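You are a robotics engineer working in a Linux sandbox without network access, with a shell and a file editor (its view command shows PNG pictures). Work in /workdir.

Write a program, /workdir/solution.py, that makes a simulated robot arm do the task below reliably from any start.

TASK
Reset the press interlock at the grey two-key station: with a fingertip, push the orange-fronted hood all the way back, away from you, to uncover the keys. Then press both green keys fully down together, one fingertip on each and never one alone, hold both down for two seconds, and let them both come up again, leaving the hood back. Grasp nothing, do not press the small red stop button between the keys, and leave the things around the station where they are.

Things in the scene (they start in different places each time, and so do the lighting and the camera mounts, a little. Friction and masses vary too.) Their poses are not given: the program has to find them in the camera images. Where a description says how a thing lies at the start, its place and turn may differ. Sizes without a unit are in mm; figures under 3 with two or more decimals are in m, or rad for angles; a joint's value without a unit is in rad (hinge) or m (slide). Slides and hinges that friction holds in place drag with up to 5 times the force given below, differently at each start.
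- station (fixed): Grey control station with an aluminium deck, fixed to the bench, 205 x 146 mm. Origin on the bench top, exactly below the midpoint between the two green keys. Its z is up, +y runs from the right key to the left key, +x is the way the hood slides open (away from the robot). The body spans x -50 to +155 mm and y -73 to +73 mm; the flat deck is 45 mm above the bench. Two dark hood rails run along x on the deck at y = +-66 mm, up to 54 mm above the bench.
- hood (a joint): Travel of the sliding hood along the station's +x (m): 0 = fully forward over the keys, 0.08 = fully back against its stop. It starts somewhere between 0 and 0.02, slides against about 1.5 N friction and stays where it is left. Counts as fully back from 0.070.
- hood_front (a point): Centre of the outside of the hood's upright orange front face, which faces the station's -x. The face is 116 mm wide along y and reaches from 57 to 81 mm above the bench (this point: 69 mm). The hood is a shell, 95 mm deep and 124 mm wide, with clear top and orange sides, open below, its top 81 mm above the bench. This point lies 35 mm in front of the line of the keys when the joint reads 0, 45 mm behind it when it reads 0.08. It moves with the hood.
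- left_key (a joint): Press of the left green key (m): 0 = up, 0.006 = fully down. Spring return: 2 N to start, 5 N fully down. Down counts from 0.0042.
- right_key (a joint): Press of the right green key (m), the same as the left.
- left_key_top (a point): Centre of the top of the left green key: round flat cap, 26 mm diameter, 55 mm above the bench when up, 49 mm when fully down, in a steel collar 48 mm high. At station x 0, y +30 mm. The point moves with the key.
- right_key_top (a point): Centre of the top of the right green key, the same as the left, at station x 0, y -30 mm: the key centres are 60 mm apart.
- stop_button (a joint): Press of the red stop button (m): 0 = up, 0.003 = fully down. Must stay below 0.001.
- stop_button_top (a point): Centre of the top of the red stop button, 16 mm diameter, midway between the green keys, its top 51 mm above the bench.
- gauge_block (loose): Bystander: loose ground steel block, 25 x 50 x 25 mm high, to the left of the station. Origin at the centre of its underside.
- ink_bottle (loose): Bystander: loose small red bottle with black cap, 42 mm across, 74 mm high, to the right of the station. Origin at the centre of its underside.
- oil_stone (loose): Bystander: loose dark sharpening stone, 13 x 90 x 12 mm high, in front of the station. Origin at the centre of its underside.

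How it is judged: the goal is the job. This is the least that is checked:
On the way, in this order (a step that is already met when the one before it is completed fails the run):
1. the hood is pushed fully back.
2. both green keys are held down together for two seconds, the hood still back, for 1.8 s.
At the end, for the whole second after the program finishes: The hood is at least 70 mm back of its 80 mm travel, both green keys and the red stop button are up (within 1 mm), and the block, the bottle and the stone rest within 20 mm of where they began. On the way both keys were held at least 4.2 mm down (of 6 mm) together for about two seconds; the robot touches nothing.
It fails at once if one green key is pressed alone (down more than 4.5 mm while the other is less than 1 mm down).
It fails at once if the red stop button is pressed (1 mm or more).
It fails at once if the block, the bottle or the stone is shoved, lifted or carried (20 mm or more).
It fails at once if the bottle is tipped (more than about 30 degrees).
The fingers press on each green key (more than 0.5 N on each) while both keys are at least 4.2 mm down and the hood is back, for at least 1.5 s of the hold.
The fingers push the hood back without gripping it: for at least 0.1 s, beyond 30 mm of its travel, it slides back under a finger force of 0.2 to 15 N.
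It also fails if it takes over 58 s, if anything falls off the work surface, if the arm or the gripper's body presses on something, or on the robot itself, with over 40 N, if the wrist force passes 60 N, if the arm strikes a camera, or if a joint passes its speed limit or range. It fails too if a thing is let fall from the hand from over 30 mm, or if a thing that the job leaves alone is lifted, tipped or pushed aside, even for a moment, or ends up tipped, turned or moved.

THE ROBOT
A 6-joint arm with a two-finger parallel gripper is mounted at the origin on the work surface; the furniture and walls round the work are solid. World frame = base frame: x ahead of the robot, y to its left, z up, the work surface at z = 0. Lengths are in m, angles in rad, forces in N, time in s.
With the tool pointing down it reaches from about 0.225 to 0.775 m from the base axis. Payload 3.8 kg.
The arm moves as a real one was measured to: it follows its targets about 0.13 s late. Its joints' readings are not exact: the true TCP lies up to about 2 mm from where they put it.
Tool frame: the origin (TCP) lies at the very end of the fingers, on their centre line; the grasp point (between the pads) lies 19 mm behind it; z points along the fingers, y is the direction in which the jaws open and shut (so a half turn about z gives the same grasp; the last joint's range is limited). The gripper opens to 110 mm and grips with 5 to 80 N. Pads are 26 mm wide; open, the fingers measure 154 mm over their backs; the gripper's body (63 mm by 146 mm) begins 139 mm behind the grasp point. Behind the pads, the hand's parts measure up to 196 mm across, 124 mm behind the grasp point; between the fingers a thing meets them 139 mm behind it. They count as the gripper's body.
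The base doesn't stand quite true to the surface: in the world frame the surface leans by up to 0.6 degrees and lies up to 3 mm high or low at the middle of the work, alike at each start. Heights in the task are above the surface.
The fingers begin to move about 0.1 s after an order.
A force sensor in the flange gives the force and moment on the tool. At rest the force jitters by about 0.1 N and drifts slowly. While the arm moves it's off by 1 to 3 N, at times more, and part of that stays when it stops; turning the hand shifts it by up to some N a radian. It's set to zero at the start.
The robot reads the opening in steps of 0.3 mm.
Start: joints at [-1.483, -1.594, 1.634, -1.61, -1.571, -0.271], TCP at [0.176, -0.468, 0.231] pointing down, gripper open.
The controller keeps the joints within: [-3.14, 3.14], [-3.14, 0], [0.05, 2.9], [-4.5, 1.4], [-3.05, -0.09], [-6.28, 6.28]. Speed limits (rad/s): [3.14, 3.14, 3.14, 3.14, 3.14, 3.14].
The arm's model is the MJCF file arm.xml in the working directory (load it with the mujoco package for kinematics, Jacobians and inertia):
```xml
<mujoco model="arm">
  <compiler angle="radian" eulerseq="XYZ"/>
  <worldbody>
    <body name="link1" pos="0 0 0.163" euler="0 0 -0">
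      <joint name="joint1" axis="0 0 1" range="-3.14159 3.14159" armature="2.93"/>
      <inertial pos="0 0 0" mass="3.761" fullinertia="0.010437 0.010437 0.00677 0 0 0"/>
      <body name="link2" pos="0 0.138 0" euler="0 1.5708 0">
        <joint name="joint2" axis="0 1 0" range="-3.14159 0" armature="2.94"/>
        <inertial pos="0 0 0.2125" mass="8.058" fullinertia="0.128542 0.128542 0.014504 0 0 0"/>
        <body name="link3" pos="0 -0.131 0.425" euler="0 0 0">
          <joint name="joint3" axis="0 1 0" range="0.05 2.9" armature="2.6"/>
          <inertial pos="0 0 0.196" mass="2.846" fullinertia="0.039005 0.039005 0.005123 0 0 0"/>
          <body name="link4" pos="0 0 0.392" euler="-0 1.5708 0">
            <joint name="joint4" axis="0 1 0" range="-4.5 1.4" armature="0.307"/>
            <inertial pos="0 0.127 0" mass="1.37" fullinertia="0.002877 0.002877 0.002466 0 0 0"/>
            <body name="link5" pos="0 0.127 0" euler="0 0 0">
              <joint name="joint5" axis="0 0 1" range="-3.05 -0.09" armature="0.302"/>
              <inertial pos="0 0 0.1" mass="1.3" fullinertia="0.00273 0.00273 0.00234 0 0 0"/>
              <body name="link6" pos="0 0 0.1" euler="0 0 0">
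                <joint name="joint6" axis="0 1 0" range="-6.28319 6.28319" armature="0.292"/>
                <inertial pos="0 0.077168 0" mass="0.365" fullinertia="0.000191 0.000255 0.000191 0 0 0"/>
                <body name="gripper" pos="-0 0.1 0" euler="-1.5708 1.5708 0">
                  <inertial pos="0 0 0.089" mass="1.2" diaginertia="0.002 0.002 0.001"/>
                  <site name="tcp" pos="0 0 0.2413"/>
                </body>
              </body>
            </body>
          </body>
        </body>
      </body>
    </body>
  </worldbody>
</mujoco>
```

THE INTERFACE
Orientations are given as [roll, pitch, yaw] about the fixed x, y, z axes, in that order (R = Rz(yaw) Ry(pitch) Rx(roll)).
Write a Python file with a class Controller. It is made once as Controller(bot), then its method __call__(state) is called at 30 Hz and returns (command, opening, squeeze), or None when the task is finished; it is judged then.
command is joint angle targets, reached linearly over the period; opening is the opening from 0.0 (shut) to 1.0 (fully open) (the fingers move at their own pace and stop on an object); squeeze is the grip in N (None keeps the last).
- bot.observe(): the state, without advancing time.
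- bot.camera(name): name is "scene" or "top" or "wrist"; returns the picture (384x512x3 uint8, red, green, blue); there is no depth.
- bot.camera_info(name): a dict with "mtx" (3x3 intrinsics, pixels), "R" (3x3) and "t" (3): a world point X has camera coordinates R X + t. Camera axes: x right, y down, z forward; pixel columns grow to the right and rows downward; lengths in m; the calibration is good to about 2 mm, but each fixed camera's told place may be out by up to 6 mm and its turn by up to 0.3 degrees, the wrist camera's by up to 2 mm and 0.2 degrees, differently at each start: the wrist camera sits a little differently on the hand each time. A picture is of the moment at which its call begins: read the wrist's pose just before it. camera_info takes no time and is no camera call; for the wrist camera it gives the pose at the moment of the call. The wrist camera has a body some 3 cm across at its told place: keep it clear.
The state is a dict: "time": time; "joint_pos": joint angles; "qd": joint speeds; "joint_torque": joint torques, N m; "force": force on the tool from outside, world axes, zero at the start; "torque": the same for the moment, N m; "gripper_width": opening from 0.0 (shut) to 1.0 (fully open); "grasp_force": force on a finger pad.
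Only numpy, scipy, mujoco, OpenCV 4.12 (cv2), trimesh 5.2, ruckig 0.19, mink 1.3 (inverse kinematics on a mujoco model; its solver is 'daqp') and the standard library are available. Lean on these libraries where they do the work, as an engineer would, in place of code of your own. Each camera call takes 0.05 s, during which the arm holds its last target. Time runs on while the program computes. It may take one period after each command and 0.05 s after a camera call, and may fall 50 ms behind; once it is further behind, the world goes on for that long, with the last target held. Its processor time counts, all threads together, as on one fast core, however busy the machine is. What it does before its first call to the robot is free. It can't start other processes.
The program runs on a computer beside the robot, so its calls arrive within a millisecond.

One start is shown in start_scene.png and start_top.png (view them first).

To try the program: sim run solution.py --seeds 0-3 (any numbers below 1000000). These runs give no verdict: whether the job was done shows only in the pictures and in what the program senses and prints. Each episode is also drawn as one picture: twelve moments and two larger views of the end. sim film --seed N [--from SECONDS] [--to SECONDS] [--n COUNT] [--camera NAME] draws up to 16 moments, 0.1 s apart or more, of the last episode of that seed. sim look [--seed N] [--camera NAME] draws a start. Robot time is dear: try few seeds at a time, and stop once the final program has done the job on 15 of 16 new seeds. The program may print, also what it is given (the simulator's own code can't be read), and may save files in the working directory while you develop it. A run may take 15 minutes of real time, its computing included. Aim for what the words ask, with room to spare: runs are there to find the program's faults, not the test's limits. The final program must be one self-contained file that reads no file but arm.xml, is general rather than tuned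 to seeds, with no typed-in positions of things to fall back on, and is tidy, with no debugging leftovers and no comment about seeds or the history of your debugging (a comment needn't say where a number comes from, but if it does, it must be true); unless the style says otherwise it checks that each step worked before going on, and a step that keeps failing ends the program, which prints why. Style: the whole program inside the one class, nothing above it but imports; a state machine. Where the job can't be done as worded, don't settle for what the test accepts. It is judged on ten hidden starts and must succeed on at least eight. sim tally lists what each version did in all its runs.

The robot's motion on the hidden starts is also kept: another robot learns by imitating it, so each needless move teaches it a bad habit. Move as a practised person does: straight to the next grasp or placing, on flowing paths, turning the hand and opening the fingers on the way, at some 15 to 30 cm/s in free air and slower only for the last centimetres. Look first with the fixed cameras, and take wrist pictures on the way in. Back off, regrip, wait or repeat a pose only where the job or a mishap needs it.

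View /workdir/start_scene.png

View /workdir/start_top.png

```bash
cd /workdir; ls -la; sim --help; nproc
```

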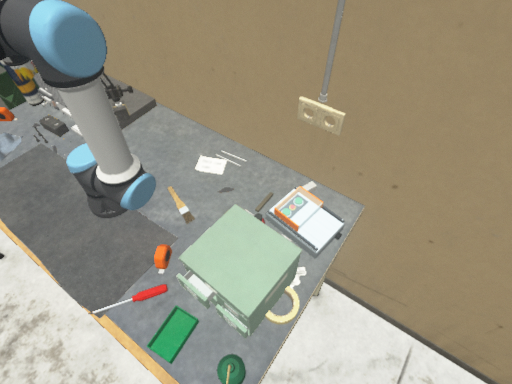

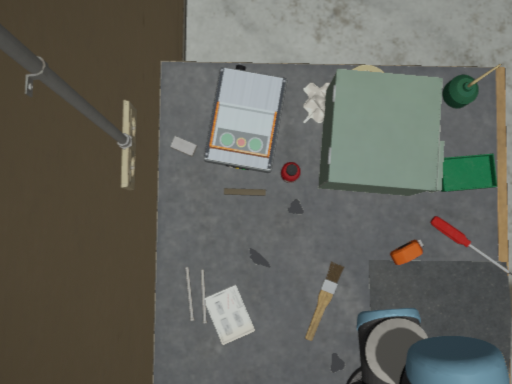

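```text
total 488
drwxr-xr-x  3 agent agent   4096 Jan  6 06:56 .
drwxr-xr-x 23 root  root    4096 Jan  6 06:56 ..
-rw-r--r--  1 agent agent   1907 Jan  1  1970 arm.xml
drwxr-xr-x  2 agent agent   4096 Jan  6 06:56 pics
-rw-r--r--  1 agent agent 283491 Jan  1  1970 start_scene.png
-rw-r--r--  1 agent agent 192634 Jan  1  1970 start_top.png
usage: sim [-h] {run,look,film,tally} ...

positional arguments:
  {run,look,film,tally}

options:
  -h, --help            show this help message and exit
4
```

```bash
cd /workdir; sim look --help; sim run --help; sim film --help; for s in 0 1 2 3 4 5; do sim look --seed $s --camera top; done; sim look --seed 0 --camera wrist; sim look --seed 1; ls pics
```

```text
usage: sim look [-h] [--seed SEED] [--camera CAMERA]

options:
  -h, --help       show this help message and exit
  --seed SEED
  --camera CAMERA
usage: sim run [-h] [--seeds SEEDS] [--film] program

positional arguments:
  program

options:
  -h, --help     show this help message and exit
  --seeds SEEDS
  --film
usage: sim film [-h] [--seed SEED] [--from START] [--to STOP] [--n N]
                [--camera CAMERA]

options:
  -h, --help       show this help message and exit
  --seed SEED
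  --from START
  --to STOP
  --n N
  --camera CAMERA
picture: /workdir/pics/look_1.png
picture: /workdir/pics/look_2.png
picture: /workdir/pics/look_3.png
picture: /workdir/pics/look_4.png
picture: /workdir/pics/look_5.png
picture: /workdir/pics/look_6.png
picture: /workdir/pics/look_7.png
picture: /workdir/pics/look_8.png
look_1.png
look_2.png
look_3.png
look_4.png
look_5.png
look_6.png
look_7.png
look_8.png
```

```bash
cd /workdir; python -c "
import cv2,numpy as np
im=[cv2.imread(f'pics/look_{i}.png') for i in range(1,9)]
print([i.shape for i in im])
cv2.imwrite('m.png',np.vstack([np.hstack(im[i:i+3]) for i in (0,3)]))
cv2.imwrite('m2.png',np.hstack(im[6:]))"
```

View /workdir/m.png

View /workdir/m2.png

```text
[(384, 512, 3), (384, 512, 3), (384, 512, 3), (384, 512, 3), (384, 512, 3), (384, 512, 3), (384, 512, 3), (384, 512, 3)]
```

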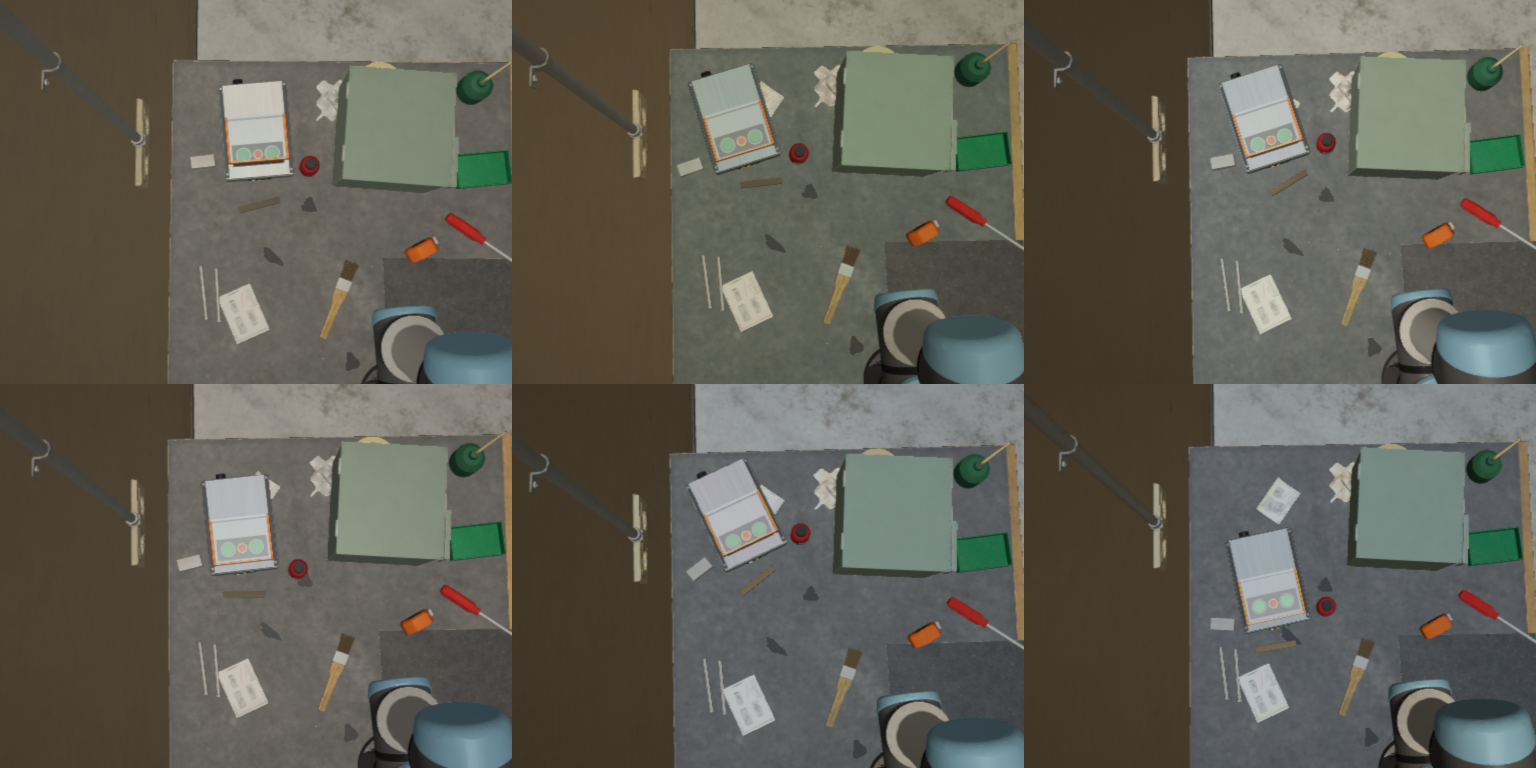

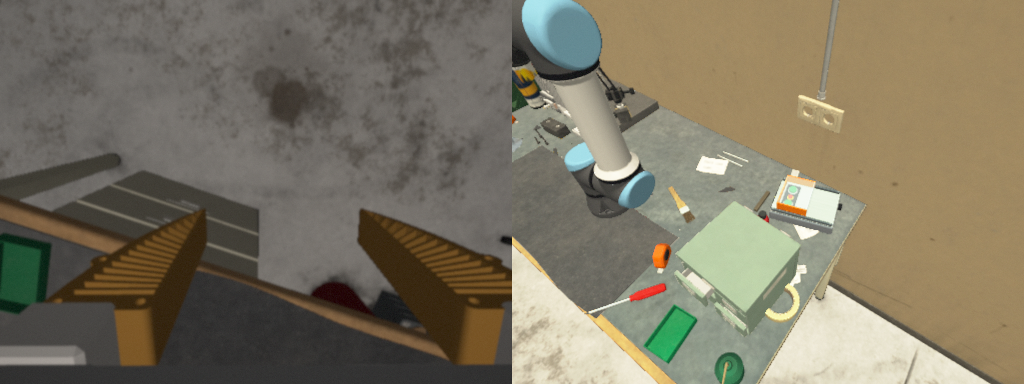

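```bash
cd /workdir; mkdir -p d; cat > probe.py <<'E'
import numpy as np, cv2, pickle, time
class Controller:
    def __init__(s,bot):
        s.bot=bot
        d={n:(bot.camera_info(n),bot.camera(n)) for n in ('top','scene','wrist')}
        d['state']=bot.observe()
        np.set_printoptions(precision=4,suppress=True)
        for n in ('top','scene','wrist'):
            i=d[n][0]; print(n,i, -np.array(i['R']).T@np.array(i['t']))
        print(d['state'])
        pickle.dump(d,open(f'd/p{time.time_ns()}.pk','wb'))
    def __call__(s,st): return None
E
sim run probe.py --seeds 0; ls d
```

```text
seed 0: ran (1.45 s)
  peaks (forces smoothed over 0.04 s; joint_speed as a share of its limit): {'wrist_N': 0.02, 'joint_speed': 0.0}
  printed:
    top {'mtx': array([[640.9657,   0.    , 255.1715],
           [  0.    , 640.9657, 191.4179],
           [  0.    ,   0.    ,   1.    ]]), 'R': array([[ 0.0027, -1.    , -0.0061],
           [-0.9972, -0.0022, -0.0744],
           [ 0.0744,  0.0063, -0.9972]]), 't': array([0.295 , 0.4326, 1.3512])} [0.3301 0.2874 1.3814]
    scene {'mtx': array([[312.1796,   0.    , 254.7876],
           [  0.    , 312.1796, 189.8165],
           [  0.    ,   0.    ,   1.    ]]), 'R': array([[ 0.8134,  0.5815, -0.0162],
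           [ 0.4258, -0.6141, -0.6645],
           [-0.3964,  0.5336, -0.7471]]), 't': array([-0.4788,  0.0436,  1.0777])} [ 0.7981 -0.2699  0.8263]
    wrist {'mtx': array([[320.0333,   0.    , 258.5143],
           [  0.    , 320.0333, 190.8828],
           [  0.    ,   0.    ,   1.    ]]), 'R': array([[-0.9363, -0.3513,  0.0005],
           [-0.3416,  0.9107,  0.232 ],
           [-0.082 ,  0.2171, -0.9727]]), 't': array([0.0166, 0.4569, 0.5747])} [ 0.2187 -0.535   0.453 ]
    {'time': 0.15, 'joint_pos': array([-1.4833, -1.5943,  1.6338, -1.6103, -1.5708, -0.2713]), 'qd': array([-0.0001,  0.0002, -0.001 , -0.0006, -0.0003, -0.    ]), 'joint_torque': array([ -0.009 , -23.2262, -24.5187,  -2.8713,  -0.0466,   0.0447]), 'force': array([-0.0338,  0.1299, -0.0921]), 'torque': array([-0.0105,  0.0047,  0.0189]), 'grasp_force': 0.0, 'gripper_width': 1.0004886877828056}
1 run
p1799218620282466310.pk
```

```bash
cd /workdir; cat > g.py <<'E'
import pickle,glob,numpy as np,cv2,mujoco
np.set_printoptions(precision=4,suppress=True)
d=pickle.load(open(glob.glob('d/p*')[0],'rb'))
m=mujoco.MjModel.from_xml_path('arm.xml');D=mujoco.MjData(m);D.qpos[:]=d['state']['joint_pos'];mujoco.mj_kinematics(m,D)
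R=D.site_xmat[0].reshape(3,3);p=D.site_xpos[0];print(R,p)
i=d['wrist'][0];print(R.T@(-i['R'].T@i['t']-p), i['R']@R)
def P(n): i=d[n][0]; return i['mtx']@np.c_[i['R'],i['t']]
for n in('top','scene','wrist'): cv2.imwrite(f'{n}.png',cv2.resize(d[n][1][...,::-1],None,fx=2,fy=2,interpolation=cv2.INTER_CUBIC))
im=[cv2.imread(f'pics/look_{i}.png') for i in range(1,7)]
cv2.imwrite('m.png',np.vstack([np.hstack([cv2.resize(a[70:250,160:330],None,fx=3,fy=3,interpolation=cv2.INTER_CUBIC) for a in im[i:i+3]]) for i in (0,3)]))
E
python g.py
```

View /workdir/m.png

View /workdir/scene.png

View /workdir/top.png

```text
[[-0.3511  0.9363 -0.    ]
 [ 0.9363  0.3511  0.    ]
 [ 0.      0.     -1.    ]] [ 0.1756 -0.4682  0.2311]
[-0.0777  0.0169 -0.2219] [[-0.0002 -1.     -0.0005]
 [ 0.9727 -0.0001 -0.232 ]
 [ 0.232  -0.0005  0.9727]]
```

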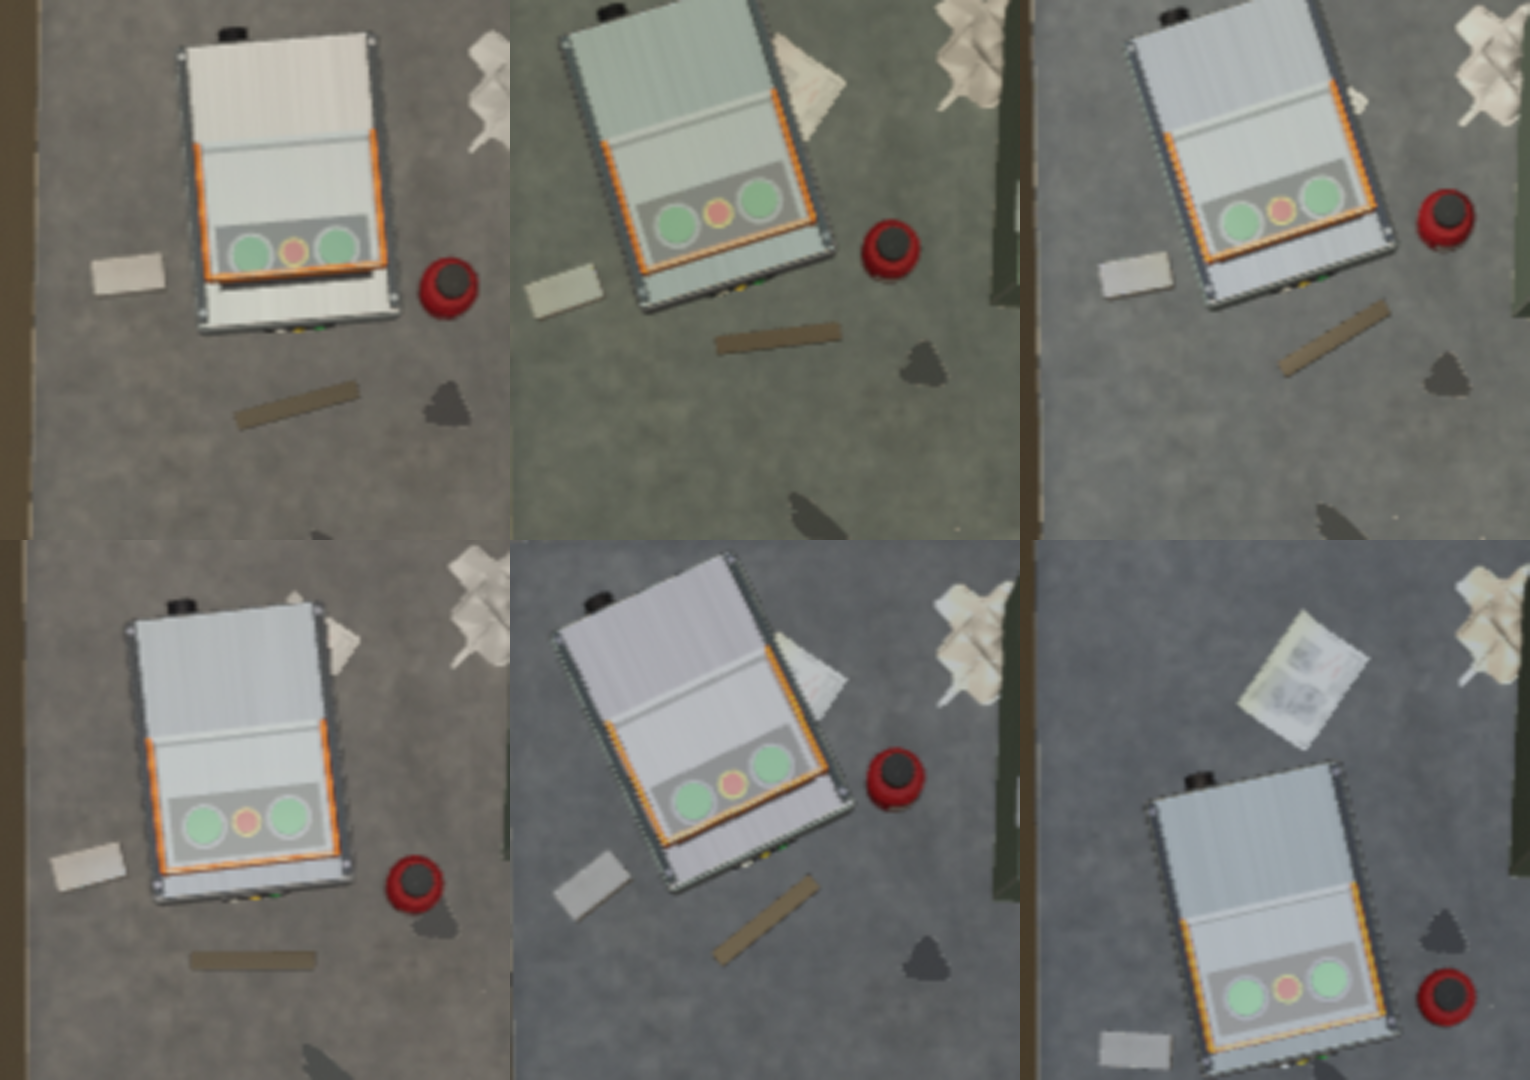

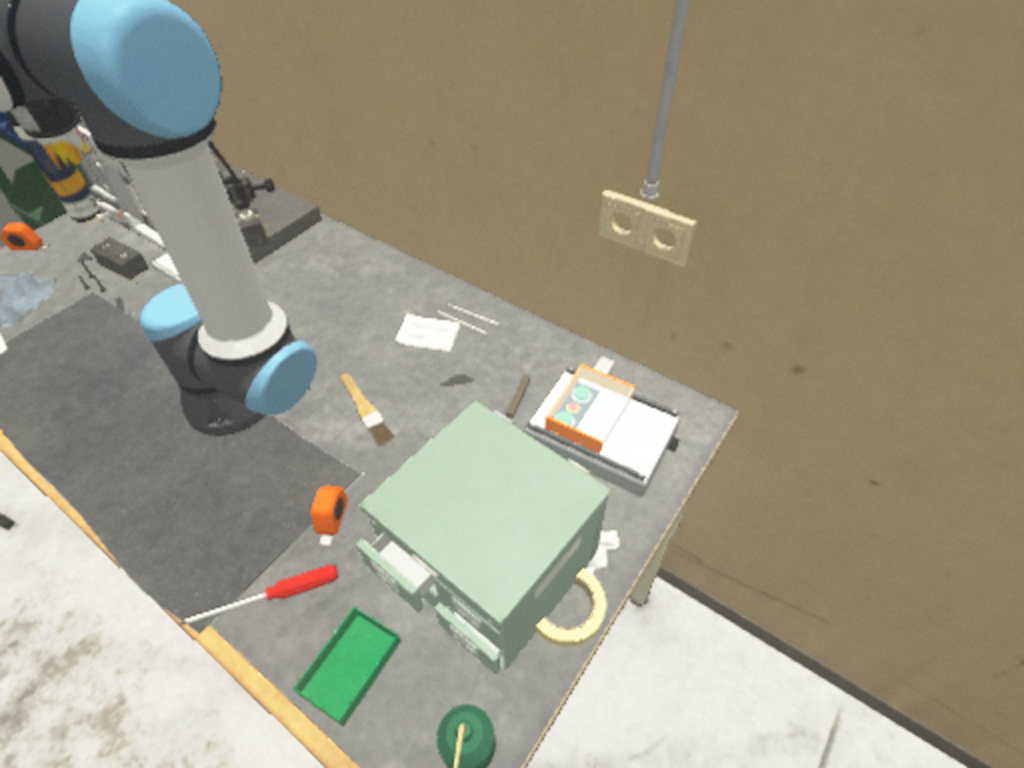

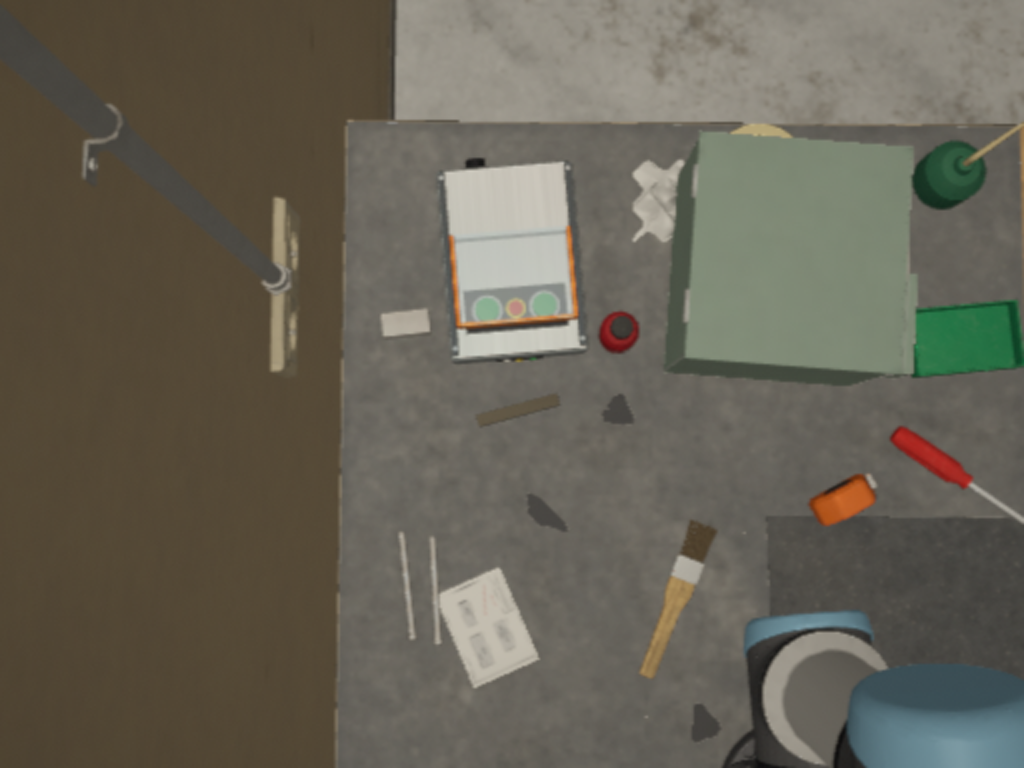

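```bash
cd /workdir; cat >> g.py <<'E'
for a,b in (((684,358),(476,403)),((700,132),(609,488)),((912,147),(503,622))):
    X=cv2.triangulatePoints(P('top'),P('scene'),np.array(a)/2.,np.array(b)/2.);print((X[:3]/X[3]).T)
X=cv2.triangulatePoints(P('top'),P('scene'),np.array((278,280))/2.,np.array((650,190))/2.);print('socket',(X[:3]/X[3]).T)
E
python g.py | tail -4
cat > solution.py <<'E'
import cv2
import mink
import mujoco
import numpy as np
from scipy.interpolate import BSpline
from scipy.ndimage import gaussian_filter1d
from scipy.spatial.transform import Rotation


class Controller:
    DT = 1 / 30
    KEY_Y, KEY_R, KEY_Z = 0.030, 0.013, 0.055
    STOP_R = 0.008
    PUSH_Z = 0.067
    TWIST = np.radians(15)
    OPENING = 0.054 / 0.110

    def __init__(self, bot):
        self.bot = bot
        model = mujoco.MjModel.from_xml_path("arm.xml")
        self.arm = mink.Configuration(model)
        self.reading = mink.Configuration(model)
        self.task = mink.FrameTask("tcp", "site", 1.0, 0.3)
        self.obs = bot.observe()
        self.arm.update(self.obs["joint_pos"])
        self.log=[]; self.pics=[]
        self.gen=self.run()

    def snap(self,n='wrist'):
        o=self.bot.observe(); i=self.bot.camera_info(n); im=self.bot.camera(n); self.pics.append((o,i,im,self.frame.copy() if n=='wrist' else None)); return i,im

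    @staticmethod
    def turn(yaw):
        return Rotation.from_euler("z", yaw).as_matrix()

    def to_world(self, p):
        return np.r_[self.turn(self.frame[3]) @ p[:3], p[3]] + self.frame

    def tcp(self):
        self.reading.update(self.obs["joint_pos"])
        T = self.reading.get_transform_frame_to_world("tcp", "site").as_matrix()
        p = np.r_[T[:3, 3], np.arctan2(-T[1, 0], -T[0, 0])] - self.frame
        return np.r_[self.turn(-self.frame[3]) @ p[:3], p[3]]

    def joints(self):
        p = self.to_world(self.ref)
        T = np.eye(4)
        T[:3, :3], T[:3, 3] = self.turn(p[3]) @ np.diag([-1.0, 1.0, -1.0]), p[:3]
        self.task.set_target(mink.SE3.from_matrix(T))
        for _ in range(3):
            self.arm.integrate_inplace(mink.solve_ik(self.arm, [self.task], 1.0, "daqp", 1e-9), 1.0)
        return self.arm.q

    def plan(self, pts, v=0.28, a=0.5):
        pts = np.array([self.ref, *pts]); k=min(3,len(pts)-1)
        c = BSpline(np.r_[[0]*k, np.linspace(0,1,len(pts)-k+1), [1]*k], pts, k)(np.linspace(0,1,400))
        ds = np.linalg.norm(np.diff(c,axis=0)*[1,1,1,0.1],axis=1); s=np.r_[0,np.cumsum(ds)]
        sp=np.minimum(v,np.sqrt(2*a*np.maximum(0,np.minimum(s,s[-1]-s))))
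        t=np.r_[0,np.cumsum(2*ds/(sp[1:]+sp[:-1]))]
        tt=np.arange(self.DT,t[-1]+self.DT,self.DT)
        return np.array([np.interp(tt,t,x) for x in c.T]).T

    def rectify(self, info, image, pose, half, pitch):
        n = int(half / pitch)
        axes = self.turn(pose[3])[:, :2] * pitch
        corner = pose[:3] - axes @ [n, n]
        H = info["mtx"] @ np.c_[info["R"] @ axes, info["R"] @ corner + info["t"]]
        flat = cv2.warpPerspective(image, H, (2 * n + 1,) * 2, flags=cv2.INTER_LINEAR | cv2.WARP_INVERSE_MAP, borderMode=cv2.BORDER_REPLICATE)
        return flat, (np.arange(2 * n + 1) - n) * pitch

    @staticmethod
    def spots(feature, r):
        n = int(1.5 * r) + 1
        d = np.hypot(*np.mgrid[-n:n + 1, -n:n + 1])
        disc, ring = np.clip(r - d, 0, 1), (d > r + 0.5) & (d < 1.5 * r + 0.5)
        return cv2.filter2D(feature, -1, disc / disc.sum() - ring / ring.sum())

    def find_keys(self, info, image, pose, half, pitch):
        flat, axis = self.rectify(info, image, pose, half, pitch)
        r, g, b = cv2.split(flat.astype(np.float32))
        total = r + g + b + 60
        green = self.spots((g - (r + b) / 2) / total, self.KEY_R / pitch)
        red = self.spots((r - g) / total, self.STOP_R / pitch)
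        rows, cols = np.nonzero((green == cv2.dilate(green, np.ones((9, 9)))) & (green > 0.015))
        best, found = 0.01, None
        for i in range(len(rows)):
            for j in range(i):
                a, b = np.array([axis[cols[i]], axis[rows[i]]]), np.array([axis[cols[j]], axis[rows[j]]])
                if abs(np.linalg.norm(a - b) - 2 * self.KEY_Y) > 0.006: continue
                score = min(green[rows[i], cols[i]], green[rows[j], cols[j]], red[(rows[i] + rows[j]) // 2, (cols[i] + cols[j]) // 2])
                if score > best: best, found = score, (a, b)
        if found is None: return None
        a, b = (pose[:2] + self.turn(pose[3])[:2, :2] @ p for p in found)
        mid, ahead = (a + b) / 2, np.array([a[1] - b[1], b[0] - a[0]])
        ahead *= np.sign(ahead @ mid)
        print('score',best)
        return np.r_[mid, 0, np.arctan2(ahead[1], ahead[0])]

    def go(self,pts,v=.28,snaps=()):
        path=self.plan(pts,v)
        for i,p in enumerate(path):
            self.ref=p
            if len(path)-i in snaps: self.snap()
            yield
    def wait(self,n):
        for _ in range(n): yield
    def run(self):
        i,im=self.snap('top')
        self.frame=self.find_keys(i,im,np.array([.4,.2,.055,0]),.5,.002); print(self.frame)
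        self.ref=self.tcp(); T=self.TWIST
        yield from self.go([[-.17,-.2,.24,T-.4],[-.1,0,.2,T],[-.075,0,.12,T],[-.075,0,.09,T]],snaps=(40,32,24,16,8))
        yield from self.wait(10)
        i,im=self.snap()
        self.frame=self.find_keys(i,im,self.frame+[0,0,.055,0],.07,.0005); print(self.frame)
        yield from self.go([[-.075,0,self.PUSH_Z,T]],.1)
        yield from self.wait(10)
        self.snap()
        f0=self.obs['force'].copy()
        while self.ref[0]<.04:
            self.ref=self.ref+[(.05 if self.ref[0]<.012 else .008)*self.DT,0,0,0]
            yield
            if np.linalg.norm(self.obs['force']-f0)>11: break
        yield from self.go([self.ref-[.005,0,0,0]],.1)
        self.snap()
        yield from self.go([[0,0,self.PUSH_Z,0]],.1)
        yield from self.wait(10)
        self.snap()
        f0=self.obs['force'].copy()
        while self.ref[2]>.040:
            self.ref=self.ref-[0,0,.008*self.DT,0]
            yield
            if np.linalg.norm(self.obs['force']-f0)>14: break
        yield from self.wait(60)
        self.snap()
        yield from self.go([[0,0,.1,0]],.1)
        yield from self.wait(10)
        self.snap()

    def __call__(self, state):
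        self.obs=state
        try: next(self.gen)
        except StopIteration:
            import pickle,time; pickle.dump((self.log,self.pics),open(f'd/r{time.time_ns()}.pk','wb')); return None
        self.log.append(np.r_[state['time'],self.ref,self.tcp(),self.turn(-self.frame[3])@state['force'],self.turn(-self.frame[3])@state['torque'],state['gripper_width'],state['grasp_force']])
        return self.joints(), self.OPENING, 40
E
cp solution.py probe.py; rm solution.py; python -c "import matplotlib; print('mpl')"
```

```text
[[0.4434 0.1318 0.1807]]
[[0.6574 0.1156 0.1872]]
[[ 0.6446 -0.0852  0.1837]]
socket [[0.4925 0.4853 0.3385]]
Traceback (most recent call last):
  File "<string>", line 1, in <module>
    import matplotlib; print('mpl')
    ^^^^^^^^^^^^^^^^^
ModuleNotFoundError: No module named 'matplotlib'
```

```bash
cd /workdir; sed -i 's/\[-.17,-.2,.24,T-.4\]/[-.2,-.15,.24,T-.2]/' probe.py; sim run probe.py --seeds 0; cat > v.py <<'E'
import pickle,glob,numpy as np,cv2,sys
np.set_printoptions(precision=1,suppress=True,linewidth=200,threshold=100000)
log,pics=pickle.load(open(sorted(glob.glob('d/r*'))[-1],'rb'))
L=np.array(log); L[:,1:4]*=1000;L[:,5:8]*=1000;L[:,[4,8]]*=57.3;L[:,12:15]*=10;L[:,15]*=110;L[:,0]*=10
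print(L[::2])
im=[p[2][...,::-1] for p in pics[1:]]
while len(im)%3: im.append(im[0]*0)
cv2.imwrite('m.png',np.vstack([np.hstack(im[i:i+3]) for i in range(0,len(im),3)]))
E
python v.py | cut -c1-130
```

View /workdir/m.png

```text
seed 0: stopped at 3.15 s: the program stopped with an error, or used up its computing time (3.15 s)
  peaks (forces smoothed over 0.04 s; joint_speed as a share of its limit): {'wrist_N': 2.46, 'joint_speed': 0.25}
  printed:
    Traceback (most recent call last):
      File "/workdir/probe.py", line 144, in __call__
        self.log.append(np.r_[state['time'],self.ref,self.tcp(),self.turn(-self.frame[3])@state['force'],self.turn(-self.frame[3])@state['torque'],state['gripper_width'],state['grasp_force']])
                                                     ~~~~~~~~^^
      File "/workdir/probe.py", line 42, in tcp
        p = np.r_[T[:3, 3], np.arctan2(-T[1, 0], -T[0, 0])] - self.frame
            ~~~~~~~~~~~~~~~~~~~~~~~~~~~~~~~~~~~~~~~~~~~~~~~~^~~~~~~~~~~~
    TypeError: unsupported operand type(s) for -: 'float' and 'NoneType'
    score 0.06631976
    [ 0.482      -0.238       0.         -0.92729522]
    None
seed 0 drawn, picture: /workdir/pics/film_2_0.png
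1 run
Traceback (most recent call last):
  File "/workdir/v.py", line 3, in <module>
    log,pics=pickle.load(open(sorted(glob.glob('d/r*'))[-1],'rb'))
                              ~~~~~~~~~~~~~~~~~~~~~~~~~^^^^
IndexError: list index out of range
```

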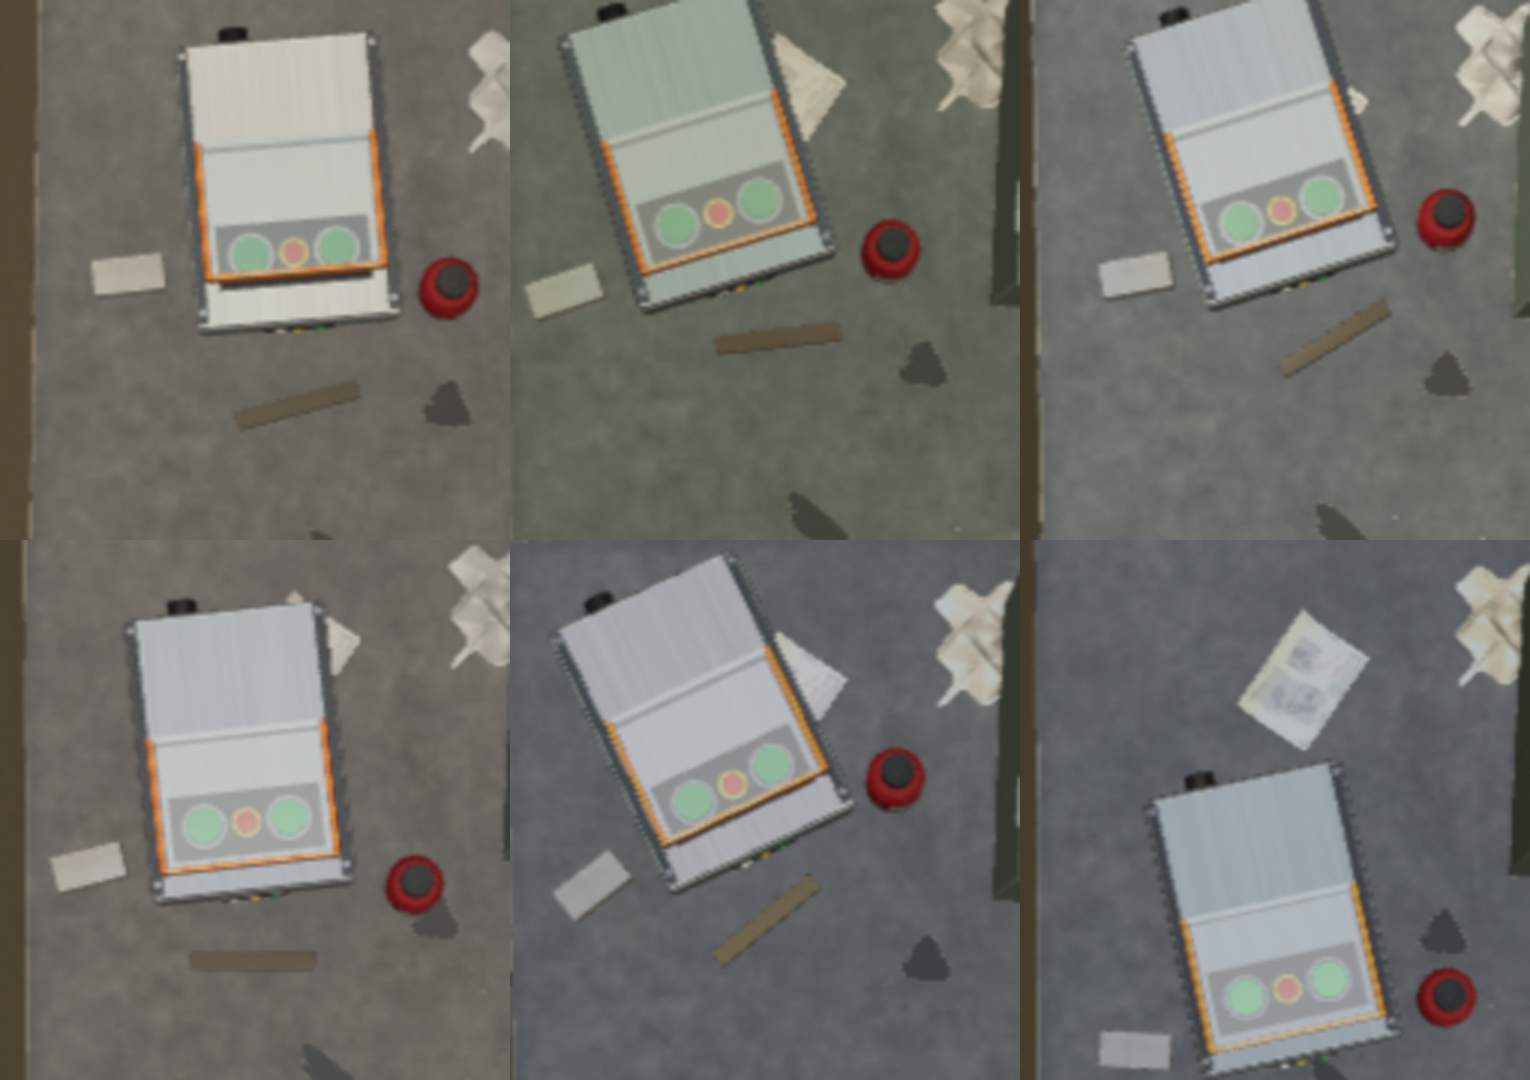

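```bash
cd /workdir; for s in $(seq 6 23); do sim look --seed $s --camera top >/dev/null; done; python - <<'E'
s=open('probe.py').read()
a=s.index("        n = int(1.5 * r) + 1"); b=s.index("    def find_keys")
s=s[:a]+'''        core = cv2.GaussianBlur(feature, None, 0.4 * r)
        fine = cv2.GaussianBlur(feature, None, 0.15 * r)
        n = int(1.4 * r) + 1
        ring = np.zeros((2 * n + 1,) * 2, np.uint8)
        for a in np.linspace(0, 2 * np.pi, 12, endpoint=False):
            ring[n + round(1.35 * r * np.sin(a)), n + round(1.35 * r * np.cos(a))] = 1
        return core - cv2.dilate(fine, ring)

'''+s[b:]
s=s.replace("red = self.spots((r - g) / total, self.STOP_R / pitch)","red = cv2.GaussianBlur((r - g) / total,None,0.4*self.STOP_R/pitch)")
s=s.replace(", borderMode=cv2.BORDER_REPLICATE","")
s=s.replace("print('score',best)","print('score',best,len(rows),red[(rows[i] + rows[j]) // 2, (cols[i] + cols[j]) // 2],np.sort(green[rows,cols])[::-1][:5])")
open('probe.py','w').write(s)
E
cat > t.py <<'E'
import pickle,glob,numpy as np,cv2,time
from probe import Controller
np.set_printoptions(precision=3,suppress=True)
d=pickle.load(open(glob.glob('d/p*')[0],'rb'))
c=Controller.__new__(Controller)
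for f in ['start_top.png']+[f'pics/look_{i}.png' for i in range(1,40) if i not in(7,8)]:
    im=cv2.imread(f)
    if im is None: continue
    t=time.time();print(f,c.find_keys(d['top'][0],im[...,::-1].copy(),np.array([.4,.2,.055,0]),.5,.002),round(time.time()-t,3))
E
python t.py
```

```text
score 0.046268933 3 0.08790841 [0.071 0.048 0.046]
start_top.png [ 0.534  0.326  0.    -0.197] 0.014
score 0.042338032 3 0.084309384 [0.062 0.045 0.042]
pics/look_1.png [0.509 0.291 0.    0.096] 0.008
score 0.049353227 3 0.099835195 [0.084 0.051 0.049]
pics/look_2.png [0.536 0.351 0.    0.269] 0.008
score 0.044845626 3 0.07883842 [0.047 0.045 0.034]
pics/look_3.png [0.539 0.313 0.    0.301] 0.008
score 0.04338474 3 0.07298918 [0.086 0.045 0.043]
pics/look_4.png [0.488 0.324 0.    0.133] 0.008
score 0.04836735 3 0.08019021 [0.059 0.049 0.048]
pics/look_5.png [0.514 0.341 0.    0.392] 0.008
score 0.050566092 3 0.06640486 [0.097 0.052 0.051]
pics/look_6.png [0.371 0.309 0.    0.237] 0.009
score 0.04052104 3 0.07479233 [0.057 0.043 0.041]
pics/look_9.png [0.475 0.284 0.    0.229] 0.008
score 0.05341695 3 0.07671834 [0.089 0.054 0.053]
pics/look_10.png [0.519 0.345 0.    0.096] 0.008
score 0.046957407 3 0.07108584 [0.068 0.047 0.047]
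pics/look_11.png [ 0.415  0.289  0.    -0.032] 0.009
score 0.047270633 3 0.07572817 [0.099 0.05  0.047]
pics/look_12.png [0.451 0.29  0.    0.165] 0.01
score 0.03927321 3 0.0789082 [0.059 0.041 0.039]
pics/look_13.png [0.512 0.343 0.    0.332] 0.008
score 0.051347233 3 0.08585995 [0.099 0.052 0.051]
pics/look_14.png [ 0.418  0.284  0.    -0.197] 0.008
score 0.046136085 4 0.017800368 [0.047 0.046 0.046 0.017]
pics/look_15.png [0.54  0.353 0.    0.269] 0.009
score 0.040084764 3 0.07484419 [0.063 0.041 0.04 ]
pics/look_16.png [0.511 0.318 0.    0.165] 0.007
score 0.050894022 3 0.09414546 [0.051 0.051 0.048]
pics/look_17.png [0.482 0.281 0.    0.478] 0.006
score 0.045163848 3 0.06370244 [0.081 0.047 0.045]
pics/look_18.png [ 0.426  0.287  0.    -0.332] 0.006
score 0.040892 3 0.07725467 [0.074 0.042 0.041]
pics/look_19.png [0.503 0.316 0.    0.435] 0.007
score 0.0487117 3 0.075790994 [0.073 0.05  0.049]
pics/look_20.png [0.405 0.286 0.    0.435] 0.007
score 0.04629066 3 0.078919806 [0.086 0.047 0.046]
pics/look_21.png [0.366 0.262 0.    0.133] 0.007
score 0.040335413 3 0.07718261 [0.054 0.041 0.04 ]
pics/look_22.png [0.514 0.311 0.    0.204] 0.005
score 0.055697426 3 0.09499377 [0.07  0.057 0.056]
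pics/look_23.png [0.486 0.344 0.    0.552] 0.007
score 0.0442637 3 0.08400589 [0.068 0.044 0.044]
pics/look_24.png [ 0.484  0.288  0.    -0.261] 0.005
score 0.05055762 3 0.07330653 [0.087 0.052 0.051]
pics/look_25.png [0.412 0.285 0.    0.204] 0.005
score 0.04972633 3 0.09348441 [0.05  0.05  0.047]
pics/look_26.png [ 0.478  0.281  0.    -0.137] 0.006
[ WARN:0@0.647] global loadsave.cpp:275 findDecoder imread_('pics/look_27.png'): can't open/read file: check file path/integrity
[ WARN:0@0.648] global loadsave.cpp:275 findDecoder imread_('pics/look_28.png'): can't open/read file: check file path/integrity
[ WARN:0@0.648] global loadsave.cpp:275 findDecoder imread_('pics/look_29.png'): can't open/read file: check file path/integrity
[ WARN:0@0.648] global loadsave.cpp:275 findDecoder imread_('pics/look_30.png'): can't open/read file: check file path/integrity
[ WARN:0@0.648] global loadsave.cpp:275 findDecoder imread_('pics/look_31.png'): can't open/read file: check file path/integrity
[ WARN:0@0.648] global loadsave.cpp:275 findDecoder imread_('pics/look_32.png'): can't open/read file: check file path/integrity
[ WARN:0@0.648] global loadsave.cpp:275 findDecoder imread_('pics/look_33.png'): can't open/read file: check file path/integrity
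[ WARN:0@0.648] global loadsave.cpp:275 findDecoder imread_('pics/look_34.png'): can't open/read file: check file path/integrity
[ WARN:0@0.648] global loadsave.cpp:275 findDecoder imread_('pics/look_35.png'): can't open/read file: check file path/integrity
[ WARN:0@0.648] global loadsave.cpp:275 findDecoder imread_('pics/look_36.png'): can't open/read file: check file path/integrity
[ WARN:0@0.648] global loadsave.cpp:275 findDecoder imread_('pics/look_37.png'): can't open/read file: check file path/integrity
[ WARN:0@0.648] global loadsave.cpp:275 findDecoder imread_('pics/look_38.png'): can't open/read file: check file path/integrity
[ WARN:0@0.648] global loadsave.cpp:275 findDecoder imread_('pics/look_39.png'): can't open/read file: check file path/integrity
```

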